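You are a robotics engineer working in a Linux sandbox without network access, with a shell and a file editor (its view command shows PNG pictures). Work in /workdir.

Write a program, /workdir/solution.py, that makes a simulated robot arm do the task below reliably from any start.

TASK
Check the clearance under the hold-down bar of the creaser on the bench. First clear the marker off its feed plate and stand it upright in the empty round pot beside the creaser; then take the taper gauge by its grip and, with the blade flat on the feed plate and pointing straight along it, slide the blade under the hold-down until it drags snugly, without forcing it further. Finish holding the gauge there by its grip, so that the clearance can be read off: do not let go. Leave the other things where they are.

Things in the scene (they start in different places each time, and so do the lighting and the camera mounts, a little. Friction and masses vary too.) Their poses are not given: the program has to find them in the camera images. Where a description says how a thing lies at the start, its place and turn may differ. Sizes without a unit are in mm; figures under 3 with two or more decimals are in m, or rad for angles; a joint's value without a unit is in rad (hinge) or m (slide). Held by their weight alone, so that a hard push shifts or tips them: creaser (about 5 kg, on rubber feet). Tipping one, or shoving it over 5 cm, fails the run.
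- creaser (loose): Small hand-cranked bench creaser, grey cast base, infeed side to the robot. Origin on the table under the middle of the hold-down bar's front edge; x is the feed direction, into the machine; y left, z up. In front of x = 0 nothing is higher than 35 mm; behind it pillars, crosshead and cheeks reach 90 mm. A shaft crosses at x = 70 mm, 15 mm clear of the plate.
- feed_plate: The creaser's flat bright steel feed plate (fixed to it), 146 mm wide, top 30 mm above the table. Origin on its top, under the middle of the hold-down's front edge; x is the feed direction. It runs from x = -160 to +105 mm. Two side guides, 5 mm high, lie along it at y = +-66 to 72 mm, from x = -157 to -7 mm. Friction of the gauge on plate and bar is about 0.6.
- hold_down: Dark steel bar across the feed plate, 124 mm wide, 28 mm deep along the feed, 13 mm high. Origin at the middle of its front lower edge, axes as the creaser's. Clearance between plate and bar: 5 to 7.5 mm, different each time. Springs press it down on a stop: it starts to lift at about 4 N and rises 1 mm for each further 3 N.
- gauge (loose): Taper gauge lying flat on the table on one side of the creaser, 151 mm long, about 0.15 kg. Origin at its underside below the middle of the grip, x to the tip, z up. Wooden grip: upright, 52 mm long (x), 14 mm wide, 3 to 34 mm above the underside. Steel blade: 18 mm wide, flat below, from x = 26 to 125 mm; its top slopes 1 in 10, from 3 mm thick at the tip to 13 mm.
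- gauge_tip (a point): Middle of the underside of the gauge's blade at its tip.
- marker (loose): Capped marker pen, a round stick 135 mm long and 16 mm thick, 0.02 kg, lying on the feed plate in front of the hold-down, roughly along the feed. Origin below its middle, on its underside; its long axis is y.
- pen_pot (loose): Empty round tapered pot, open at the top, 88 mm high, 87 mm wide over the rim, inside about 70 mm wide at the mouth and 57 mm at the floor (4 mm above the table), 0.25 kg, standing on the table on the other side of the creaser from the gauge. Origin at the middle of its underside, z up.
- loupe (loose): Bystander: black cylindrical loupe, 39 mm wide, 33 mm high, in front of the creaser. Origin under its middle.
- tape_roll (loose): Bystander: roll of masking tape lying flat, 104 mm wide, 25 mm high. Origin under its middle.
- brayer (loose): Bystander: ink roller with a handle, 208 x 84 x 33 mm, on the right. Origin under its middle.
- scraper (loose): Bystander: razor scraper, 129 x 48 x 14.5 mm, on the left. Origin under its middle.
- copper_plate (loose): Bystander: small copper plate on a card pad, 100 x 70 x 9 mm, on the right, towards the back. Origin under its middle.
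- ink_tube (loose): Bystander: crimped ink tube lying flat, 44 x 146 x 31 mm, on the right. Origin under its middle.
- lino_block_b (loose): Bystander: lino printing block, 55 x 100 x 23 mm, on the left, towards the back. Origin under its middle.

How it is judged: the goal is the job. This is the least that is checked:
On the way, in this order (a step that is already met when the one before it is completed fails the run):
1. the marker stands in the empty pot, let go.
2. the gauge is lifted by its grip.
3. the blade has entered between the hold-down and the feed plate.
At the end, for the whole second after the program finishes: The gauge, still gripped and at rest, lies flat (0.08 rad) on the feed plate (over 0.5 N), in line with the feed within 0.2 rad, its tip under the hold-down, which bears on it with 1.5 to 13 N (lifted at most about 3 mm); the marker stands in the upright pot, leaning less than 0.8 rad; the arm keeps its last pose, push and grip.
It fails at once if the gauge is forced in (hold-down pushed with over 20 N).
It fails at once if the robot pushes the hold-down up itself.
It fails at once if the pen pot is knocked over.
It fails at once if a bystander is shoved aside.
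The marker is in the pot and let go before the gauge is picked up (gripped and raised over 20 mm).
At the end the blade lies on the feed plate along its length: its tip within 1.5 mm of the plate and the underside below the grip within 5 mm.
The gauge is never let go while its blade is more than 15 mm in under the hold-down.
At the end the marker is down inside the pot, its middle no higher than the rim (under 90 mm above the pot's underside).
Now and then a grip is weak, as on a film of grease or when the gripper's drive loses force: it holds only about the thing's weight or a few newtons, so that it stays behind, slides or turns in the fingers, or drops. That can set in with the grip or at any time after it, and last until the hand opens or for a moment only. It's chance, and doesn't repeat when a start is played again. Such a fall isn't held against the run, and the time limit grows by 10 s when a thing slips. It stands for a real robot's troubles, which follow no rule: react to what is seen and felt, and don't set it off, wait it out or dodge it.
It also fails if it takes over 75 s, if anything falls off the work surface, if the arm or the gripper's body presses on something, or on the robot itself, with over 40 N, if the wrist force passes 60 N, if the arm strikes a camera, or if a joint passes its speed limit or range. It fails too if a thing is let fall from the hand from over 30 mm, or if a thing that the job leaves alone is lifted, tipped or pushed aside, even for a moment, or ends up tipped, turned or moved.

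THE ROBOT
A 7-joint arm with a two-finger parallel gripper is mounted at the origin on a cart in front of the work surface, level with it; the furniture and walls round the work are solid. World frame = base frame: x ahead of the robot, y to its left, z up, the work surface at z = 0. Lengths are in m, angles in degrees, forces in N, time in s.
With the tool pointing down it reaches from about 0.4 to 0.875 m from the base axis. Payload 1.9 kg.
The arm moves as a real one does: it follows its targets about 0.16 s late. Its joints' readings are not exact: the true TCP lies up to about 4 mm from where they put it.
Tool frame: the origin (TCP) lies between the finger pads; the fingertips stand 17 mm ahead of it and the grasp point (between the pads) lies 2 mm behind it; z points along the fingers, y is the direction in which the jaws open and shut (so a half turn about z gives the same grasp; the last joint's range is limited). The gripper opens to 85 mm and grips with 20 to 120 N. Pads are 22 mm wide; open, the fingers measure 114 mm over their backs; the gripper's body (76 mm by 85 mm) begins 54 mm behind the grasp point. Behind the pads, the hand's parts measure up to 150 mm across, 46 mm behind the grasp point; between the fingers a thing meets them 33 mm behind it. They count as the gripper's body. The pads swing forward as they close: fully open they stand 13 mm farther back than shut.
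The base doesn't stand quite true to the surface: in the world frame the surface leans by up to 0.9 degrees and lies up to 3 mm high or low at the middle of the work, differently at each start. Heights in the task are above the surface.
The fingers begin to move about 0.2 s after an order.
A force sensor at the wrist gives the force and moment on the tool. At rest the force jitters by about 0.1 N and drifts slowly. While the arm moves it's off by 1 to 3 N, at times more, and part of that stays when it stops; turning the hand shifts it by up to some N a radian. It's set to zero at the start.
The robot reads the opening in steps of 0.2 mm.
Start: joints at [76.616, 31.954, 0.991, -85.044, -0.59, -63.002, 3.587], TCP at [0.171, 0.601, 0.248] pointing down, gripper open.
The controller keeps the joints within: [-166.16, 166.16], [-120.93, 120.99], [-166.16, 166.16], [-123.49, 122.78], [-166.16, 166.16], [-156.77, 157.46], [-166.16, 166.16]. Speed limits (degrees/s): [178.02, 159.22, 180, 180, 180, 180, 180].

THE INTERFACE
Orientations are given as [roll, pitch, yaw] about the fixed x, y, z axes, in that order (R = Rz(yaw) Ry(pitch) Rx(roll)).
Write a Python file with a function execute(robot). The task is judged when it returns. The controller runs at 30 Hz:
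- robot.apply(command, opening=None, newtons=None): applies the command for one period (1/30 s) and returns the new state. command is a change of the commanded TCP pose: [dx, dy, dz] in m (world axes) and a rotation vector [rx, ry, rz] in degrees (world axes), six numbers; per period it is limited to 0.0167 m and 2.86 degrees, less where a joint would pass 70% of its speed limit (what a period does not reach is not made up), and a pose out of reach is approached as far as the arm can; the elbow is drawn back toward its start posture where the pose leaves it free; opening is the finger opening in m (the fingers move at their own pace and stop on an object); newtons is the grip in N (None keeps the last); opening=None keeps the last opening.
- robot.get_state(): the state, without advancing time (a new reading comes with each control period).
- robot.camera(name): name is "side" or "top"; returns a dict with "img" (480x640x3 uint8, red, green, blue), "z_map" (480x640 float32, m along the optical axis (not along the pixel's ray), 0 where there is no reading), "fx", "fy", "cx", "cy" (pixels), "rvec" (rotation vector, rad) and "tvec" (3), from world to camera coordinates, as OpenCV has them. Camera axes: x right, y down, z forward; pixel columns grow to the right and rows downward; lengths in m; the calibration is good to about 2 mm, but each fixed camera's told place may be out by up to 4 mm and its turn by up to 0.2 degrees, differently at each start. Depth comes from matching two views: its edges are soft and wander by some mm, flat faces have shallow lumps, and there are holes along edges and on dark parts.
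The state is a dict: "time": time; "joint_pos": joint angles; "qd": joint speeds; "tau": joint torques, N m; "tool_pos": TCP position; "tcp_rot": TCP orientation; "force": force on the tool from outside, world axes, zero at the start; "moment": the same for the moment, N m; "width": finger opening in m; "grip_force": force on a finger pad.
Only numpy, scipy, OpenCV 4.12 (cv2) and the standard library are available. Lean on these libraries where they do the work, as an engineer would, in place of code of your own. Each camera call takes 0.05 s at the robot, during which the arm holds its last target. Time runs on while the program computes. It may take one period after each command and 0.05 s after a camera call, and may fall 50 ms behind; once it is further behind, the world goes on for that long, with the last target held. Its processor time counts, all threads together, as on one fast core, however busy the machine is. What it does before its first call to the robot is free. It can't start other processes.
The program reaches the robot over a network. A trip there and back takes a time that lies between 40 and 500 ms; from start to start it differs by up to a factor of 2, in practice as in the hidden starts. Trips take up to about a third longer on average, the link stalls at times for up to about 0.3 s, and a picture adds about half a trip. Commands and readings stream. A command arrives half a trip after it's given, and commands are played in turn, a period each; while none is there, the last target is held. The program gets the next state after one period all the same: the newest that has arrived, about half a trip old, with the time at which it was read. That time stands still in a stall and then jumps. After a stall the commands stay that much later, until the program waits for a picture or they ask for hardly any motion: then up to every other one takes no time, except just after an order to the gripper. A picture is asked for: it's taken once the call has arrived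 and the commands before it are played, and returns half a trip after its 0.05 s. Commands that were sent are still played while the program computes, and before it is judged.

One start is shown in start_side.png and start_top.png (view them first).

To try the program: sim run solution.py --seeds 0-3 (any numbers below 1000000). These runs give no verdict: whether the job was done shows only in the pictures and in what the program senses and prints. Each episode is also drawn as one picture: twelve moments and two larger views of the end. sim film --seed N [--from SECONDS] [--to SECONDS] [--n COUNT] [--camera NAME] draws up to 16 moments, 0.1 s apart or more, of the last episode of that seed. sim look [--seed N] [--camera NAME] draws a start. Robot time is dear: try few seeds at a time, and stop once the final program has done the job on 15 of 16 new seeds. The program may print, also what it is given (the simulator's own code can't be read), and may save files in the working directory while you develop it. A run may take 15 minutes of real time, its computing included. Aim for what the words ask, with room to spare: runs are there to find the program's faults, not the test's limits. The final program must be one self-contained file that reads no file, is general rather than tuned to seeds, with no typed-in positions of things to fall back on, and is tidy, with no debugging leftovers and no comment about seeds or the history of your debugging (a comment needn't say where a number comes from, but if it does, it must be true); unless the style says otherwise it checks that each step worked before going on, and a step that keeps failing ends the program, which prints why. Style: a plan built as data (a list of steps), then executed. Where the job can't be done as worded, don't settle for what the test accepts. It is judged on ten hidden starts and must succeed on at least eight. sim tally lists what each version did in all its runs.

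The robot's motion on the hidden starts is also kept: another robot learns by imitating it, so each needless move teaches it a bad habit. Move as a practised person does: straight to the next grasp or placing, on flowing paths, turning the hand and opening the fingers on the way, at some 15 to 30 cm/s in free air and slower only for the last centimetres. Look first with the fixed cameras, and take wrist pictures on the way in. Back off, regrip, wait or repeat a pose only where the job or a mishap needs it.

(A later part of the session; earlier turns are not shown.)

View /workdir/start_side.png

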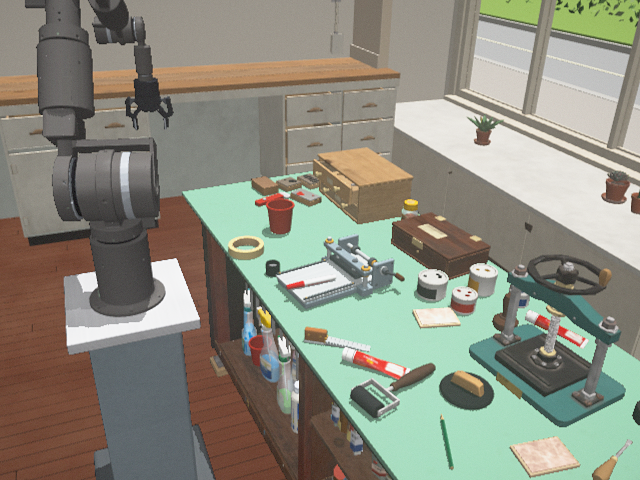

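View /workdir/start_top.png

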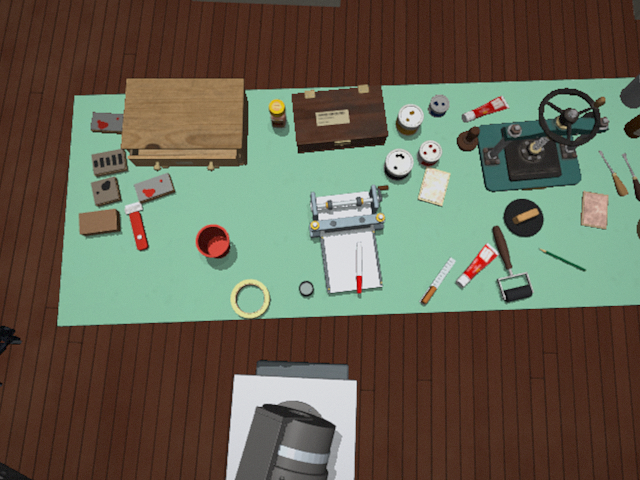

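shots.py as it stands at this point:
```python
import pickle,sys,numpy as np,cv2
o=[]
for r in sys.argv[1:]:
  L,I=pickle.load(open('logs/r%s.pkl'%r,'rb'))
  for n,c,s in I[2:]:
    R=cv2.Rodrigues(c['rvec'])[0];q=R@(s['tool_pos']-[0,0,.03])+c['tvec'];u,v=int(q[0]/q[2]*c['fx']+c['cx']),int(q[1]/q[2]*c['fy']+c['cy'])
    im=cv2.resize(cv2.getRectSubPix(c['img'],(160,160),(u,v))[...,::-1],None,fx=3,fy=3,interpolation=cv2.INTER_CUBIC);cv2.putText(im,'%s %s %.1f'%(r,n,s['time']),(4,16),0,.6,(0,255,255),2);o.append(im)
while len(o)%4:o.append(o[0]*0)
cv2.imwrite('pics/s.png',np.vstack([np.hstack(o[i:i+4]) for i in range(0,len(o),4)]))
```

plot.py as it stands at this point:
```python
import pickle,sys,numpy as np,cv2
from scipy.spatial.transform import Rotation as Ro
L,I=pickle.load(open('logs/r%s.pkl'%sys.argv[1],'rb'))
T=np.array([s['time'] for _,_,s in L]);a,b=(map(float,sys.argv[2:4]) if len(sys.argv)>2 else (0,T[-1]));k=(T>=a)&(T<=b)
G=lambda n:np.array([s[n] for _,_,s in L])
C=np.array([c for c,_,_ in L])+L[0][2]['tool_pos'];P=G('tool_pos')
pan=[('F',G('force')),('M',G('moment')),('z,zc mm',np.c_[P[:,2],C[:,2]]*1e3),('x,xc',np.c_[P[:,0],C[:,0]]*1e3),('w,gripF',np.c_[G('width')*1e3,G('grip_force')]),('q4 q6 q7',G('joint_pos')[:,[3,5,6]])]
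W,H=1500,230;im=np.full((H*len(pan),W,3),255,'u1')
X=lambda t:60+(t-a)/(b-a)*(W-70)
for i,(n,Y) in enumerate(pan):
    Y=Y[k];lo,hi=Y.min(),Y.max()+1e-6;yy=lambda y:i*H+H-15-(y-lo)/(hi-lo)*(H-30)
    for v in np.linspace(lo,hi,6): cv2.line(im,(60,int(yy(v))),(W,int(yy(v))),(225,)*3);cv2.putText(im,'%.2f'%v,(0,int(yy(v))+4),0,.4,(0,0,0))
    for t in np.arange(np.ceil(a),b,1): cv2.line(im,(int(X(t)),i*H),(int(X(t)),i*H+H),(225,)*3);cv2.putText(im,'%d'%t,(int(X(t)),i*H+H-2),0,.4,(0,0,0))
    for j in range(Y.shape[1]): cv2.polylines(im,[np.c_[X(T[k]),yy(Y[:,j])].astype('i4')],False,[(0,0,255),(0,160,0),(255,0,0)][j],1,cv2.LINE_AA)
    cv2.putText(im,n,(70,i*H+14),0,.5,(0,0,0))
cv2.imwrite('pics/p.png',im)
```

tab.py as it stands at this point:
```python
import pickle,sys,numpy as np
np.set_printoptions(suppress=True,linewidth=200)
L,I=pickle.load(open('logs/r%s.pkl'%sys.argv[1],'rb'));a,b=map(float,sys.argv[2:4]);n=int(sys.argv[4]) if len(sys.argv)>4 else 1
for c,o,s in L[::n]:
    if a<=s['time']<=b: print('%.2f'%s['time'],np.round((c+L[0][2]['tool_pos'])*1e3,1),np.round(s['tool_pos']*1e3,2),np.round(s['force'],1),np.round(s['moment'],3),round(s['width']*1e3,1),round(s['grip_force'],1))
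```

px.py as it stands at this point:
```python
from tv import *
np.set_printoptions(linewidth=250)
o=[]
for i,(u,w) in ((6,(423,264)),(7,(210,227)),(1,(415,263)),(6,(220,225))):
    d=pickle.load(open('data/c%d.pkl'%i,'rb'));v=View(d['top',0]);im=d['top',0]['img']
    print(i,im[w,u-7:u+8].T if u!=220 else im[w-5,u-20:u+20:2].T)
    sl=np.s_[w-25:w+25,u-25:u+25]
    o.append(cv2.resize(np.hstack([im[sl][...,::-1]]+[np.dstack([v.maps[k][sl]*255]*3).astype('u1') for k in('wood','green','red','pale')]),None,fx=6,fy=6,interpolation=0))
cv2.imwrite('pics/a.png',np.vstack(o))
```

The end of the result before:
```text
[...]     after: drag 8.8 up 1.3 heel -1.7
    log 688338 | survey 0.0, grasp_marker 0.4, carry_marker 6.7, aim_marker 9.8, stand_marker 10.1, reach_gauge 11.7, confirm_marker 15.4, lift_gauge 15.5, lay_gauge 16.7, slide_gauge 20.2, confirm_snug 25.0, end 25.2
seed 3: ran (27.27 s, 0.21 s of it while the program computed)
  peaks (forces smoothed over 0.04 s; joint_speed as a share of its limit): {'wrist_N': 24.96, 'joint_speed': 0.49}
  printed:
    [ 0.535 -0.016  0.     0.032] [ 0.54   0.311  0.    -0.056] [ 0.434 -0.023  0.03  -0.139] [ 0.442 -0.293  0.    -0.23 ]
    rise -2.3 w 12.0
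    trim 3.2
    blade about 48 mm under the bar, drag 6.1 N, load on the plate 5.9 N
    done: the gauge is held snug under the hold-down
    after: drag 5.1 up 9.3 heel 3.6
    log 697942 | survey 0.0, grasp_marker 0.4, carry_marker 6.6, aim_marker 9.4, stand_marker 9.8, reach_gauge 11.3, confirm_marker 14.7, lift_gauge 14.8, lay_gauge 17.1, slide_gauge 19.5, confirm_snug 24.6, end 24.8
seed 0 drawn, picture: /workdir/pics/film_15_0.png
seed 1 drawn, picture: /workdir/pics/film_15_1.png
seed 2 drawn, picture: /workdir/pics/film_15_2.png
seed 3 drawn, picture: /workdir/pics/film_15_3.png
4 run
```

```bash
cd /workdir; python3 shots.py 648888 683879 697942; python3 plot.py 688338; cp pics/p.png pics/p1.png; python3 plot.py 697942 14 26
```

View /workdir/pics/s.png

View /workdir/pics/p1.png

View /workdir/pics/p.png

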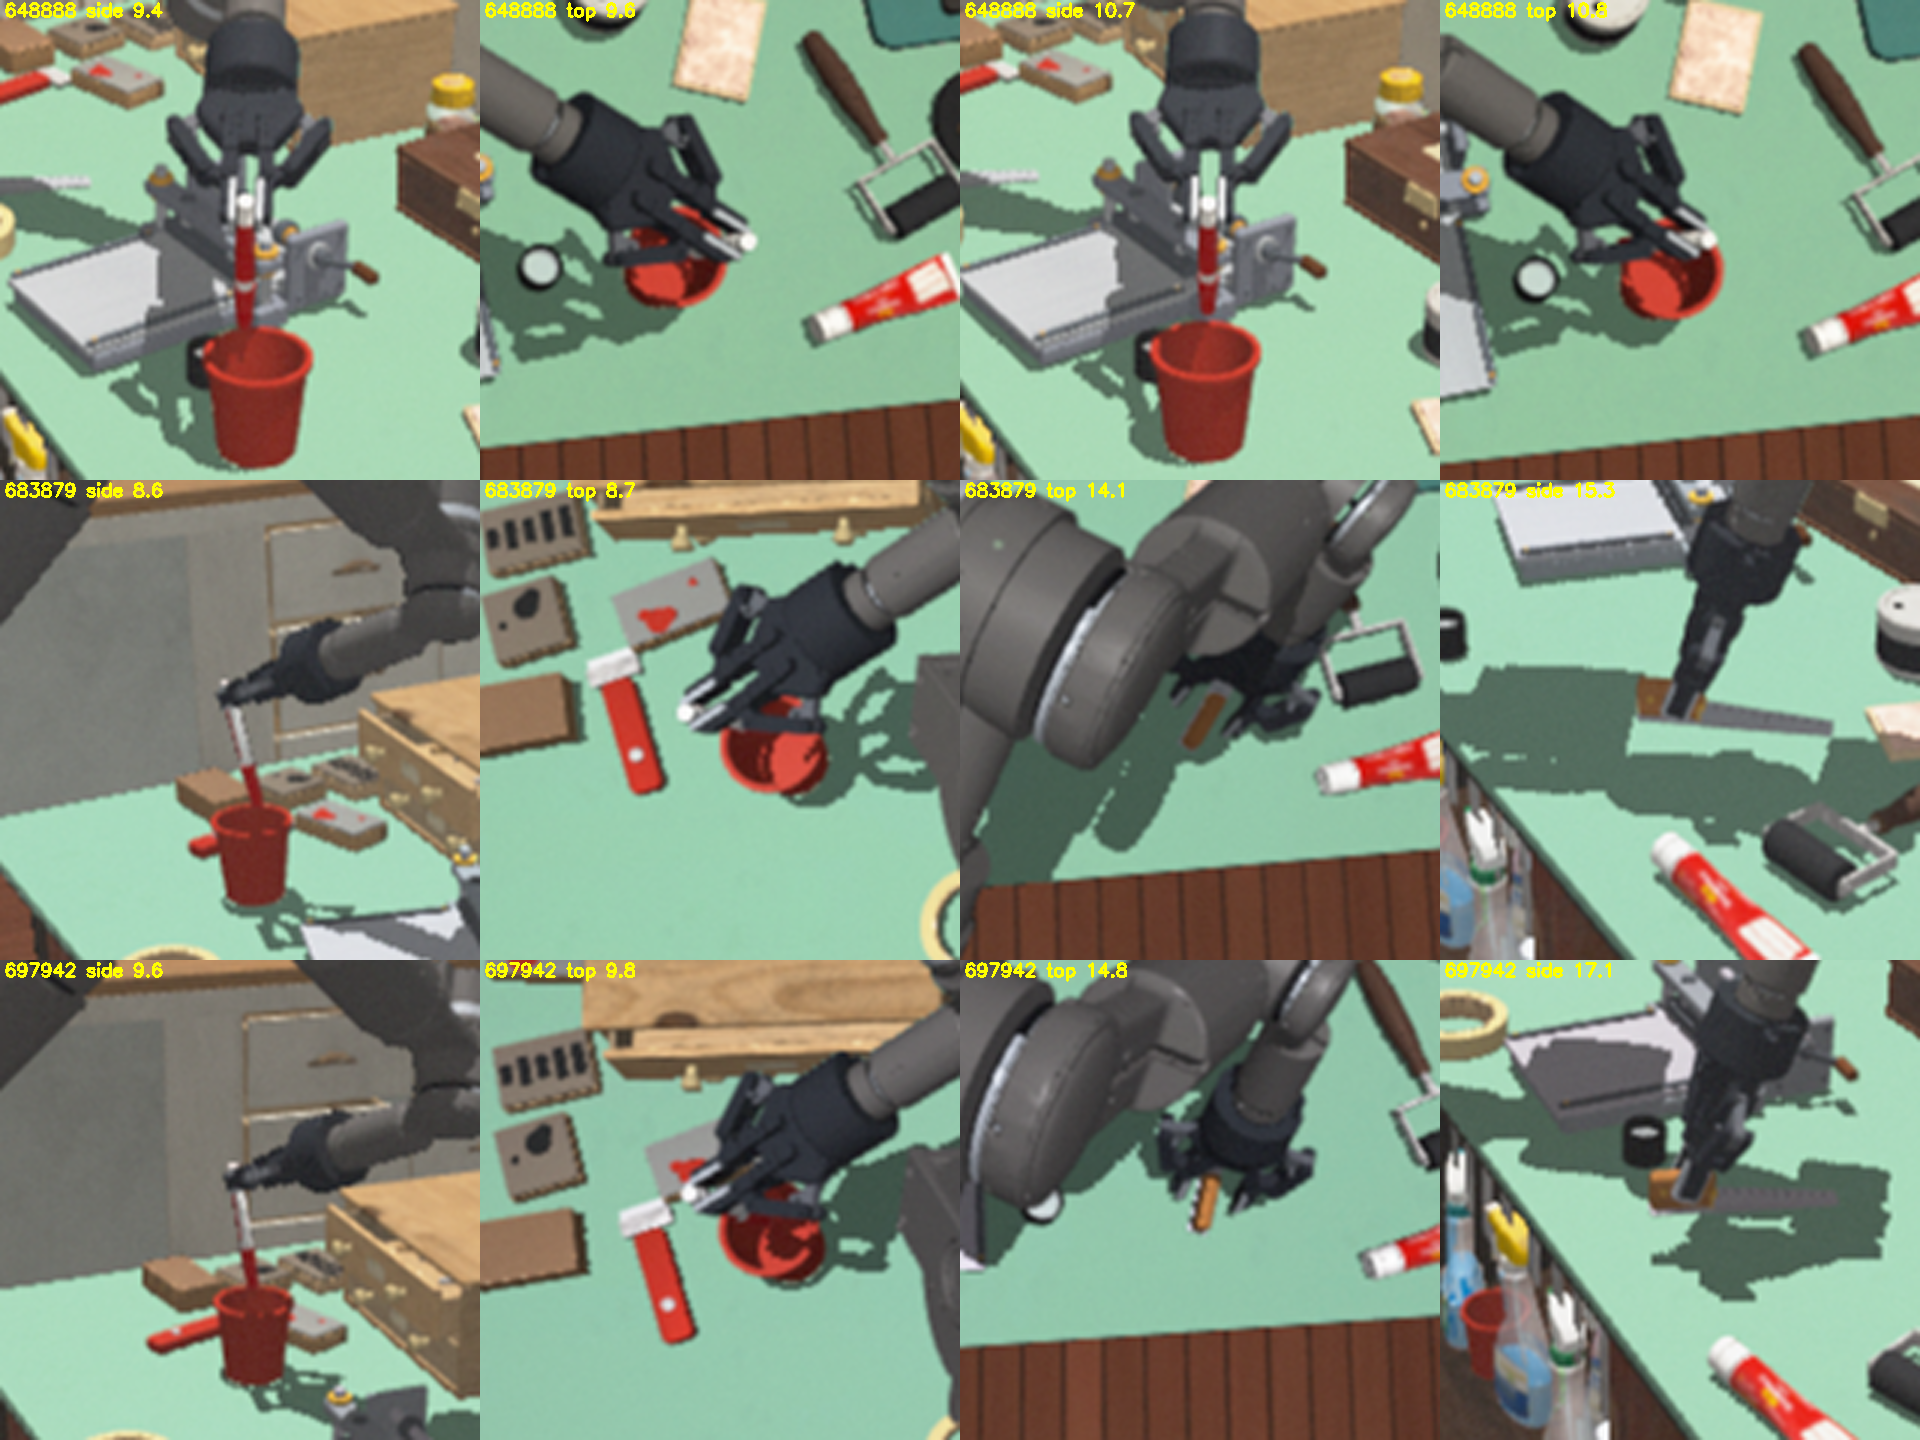

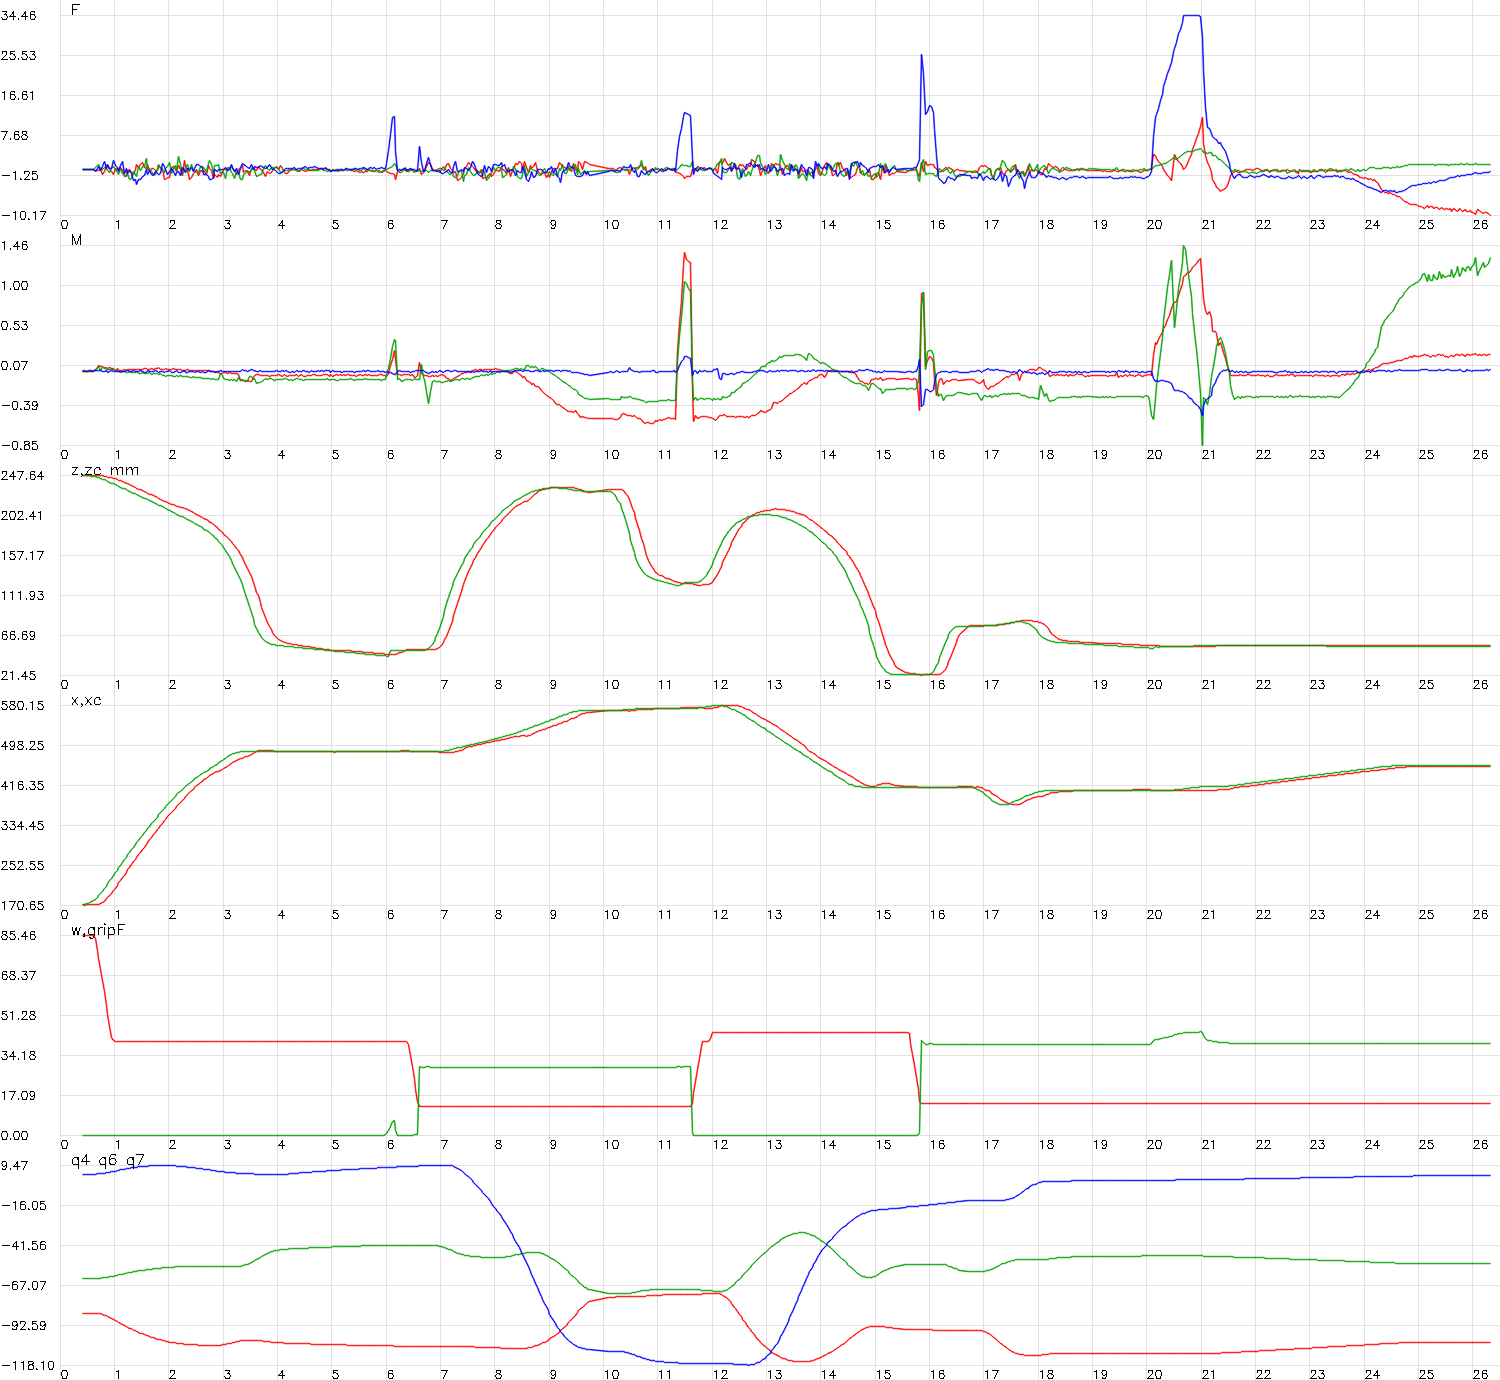

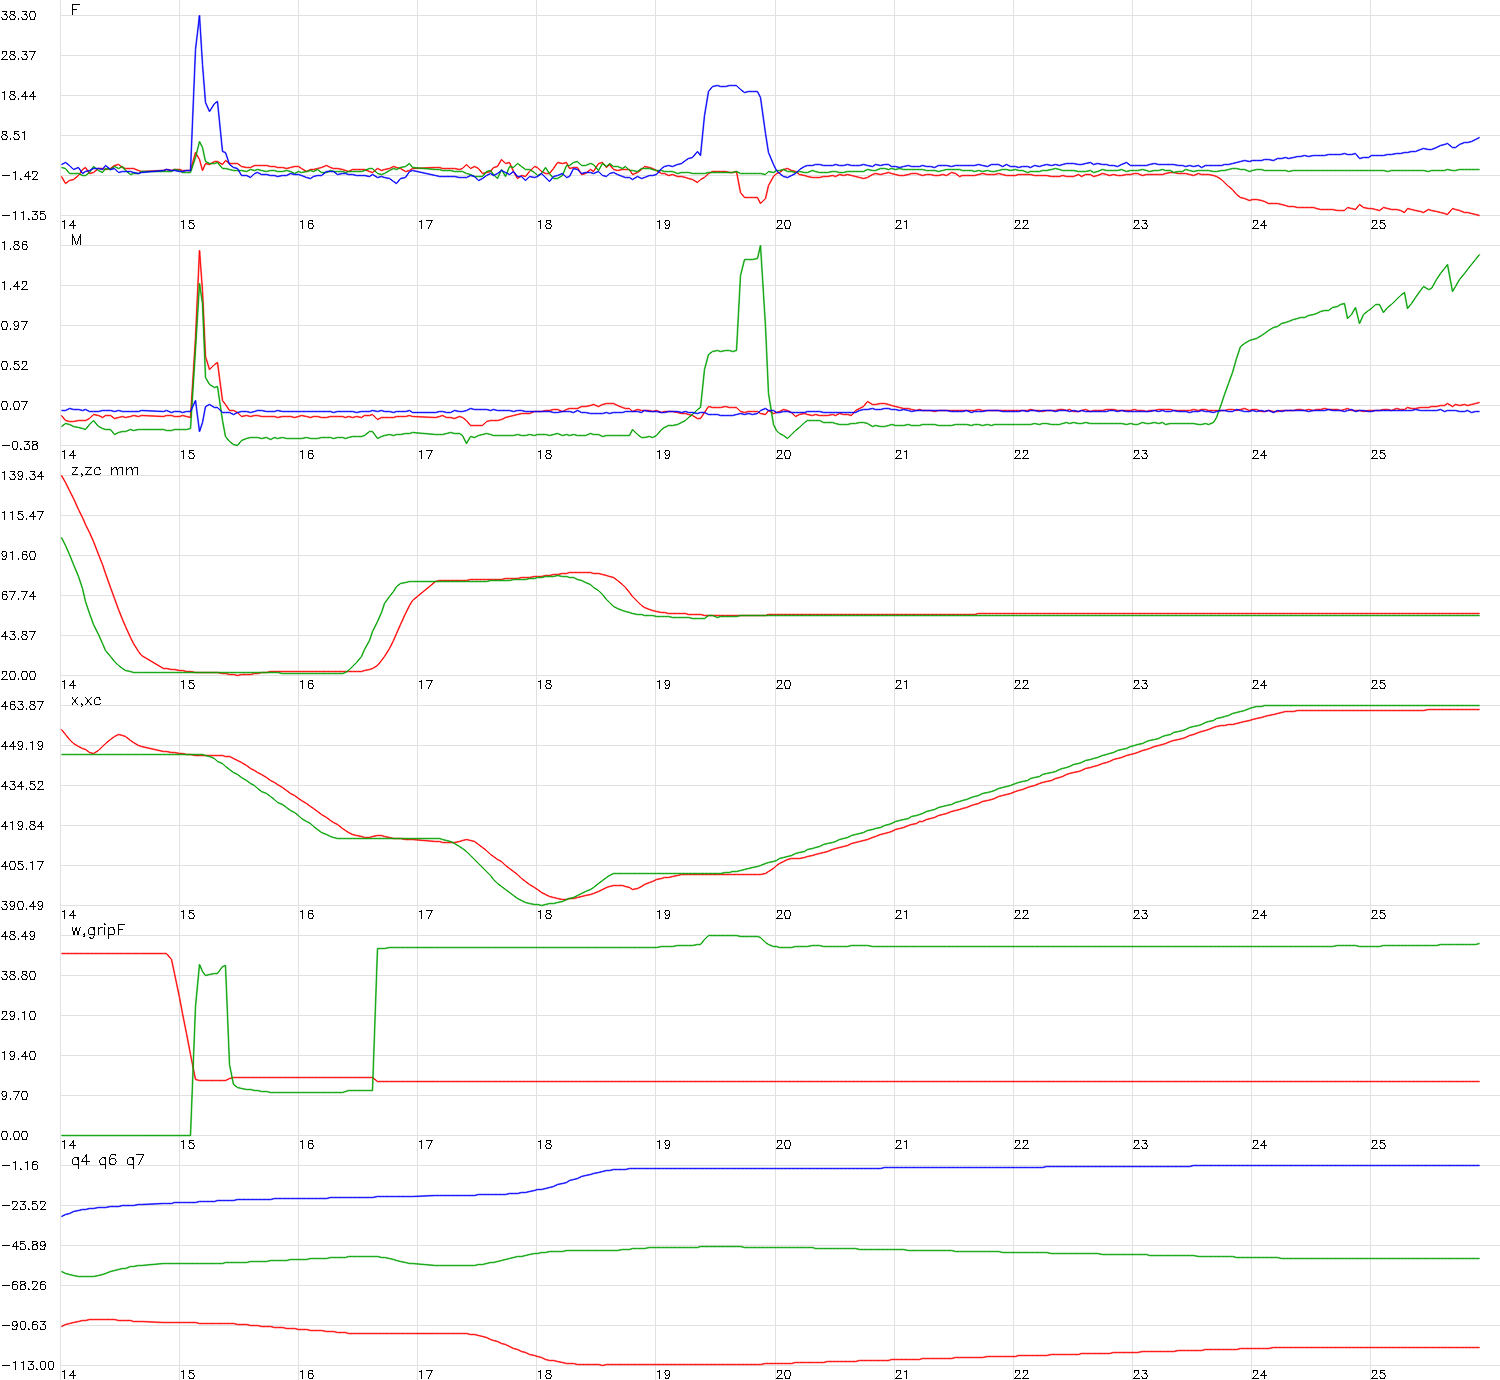

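```bash
cd /workdir; cat > t4.py <<'E'
exec(open('solution.py').read());import pickle,sys
o=[]
for r in sys.argv[1:]:
    L,I=pickle.load(open('logs/r%s.pkl'%r,'rb'));F={n:View(c) for n,c,s in I[:2]}
    for n,c,s in I[2:4]:
        v=View(c,F[n]);q=v.rot@(s['tool_pos']-[0,0,.05])+c['tvec'];u,w=int(q[0]/q[2]*c['fx']+c['cx']),int(q[1]/q[2]*c['fy']+c['cy']);sl=np.s_[w-40:w+40,u-40:u+40]
        z=c['z_map'][sl];zz=cv2.applyColorMap(np.clip((z-q[2])/.4*255+128,0,255).astype('u1'),cv2.COLORMAP_TURBO);zz[z==0]=0
        o.append(cv2.resize(np.hstack([c['img'][sl][...,::-1],zz]+[np.dstack([v.maps[k][sl]*255]*3).astype('u1') for k in('new','red','pale','new pen')]),None,fx=4,fy=4,interpolation=0))
cv2.imwrite('pics/a.png',np.vstack(o))
E
python3 t4.py 648888 683879 697942
```

View /workdir/pics/a.png

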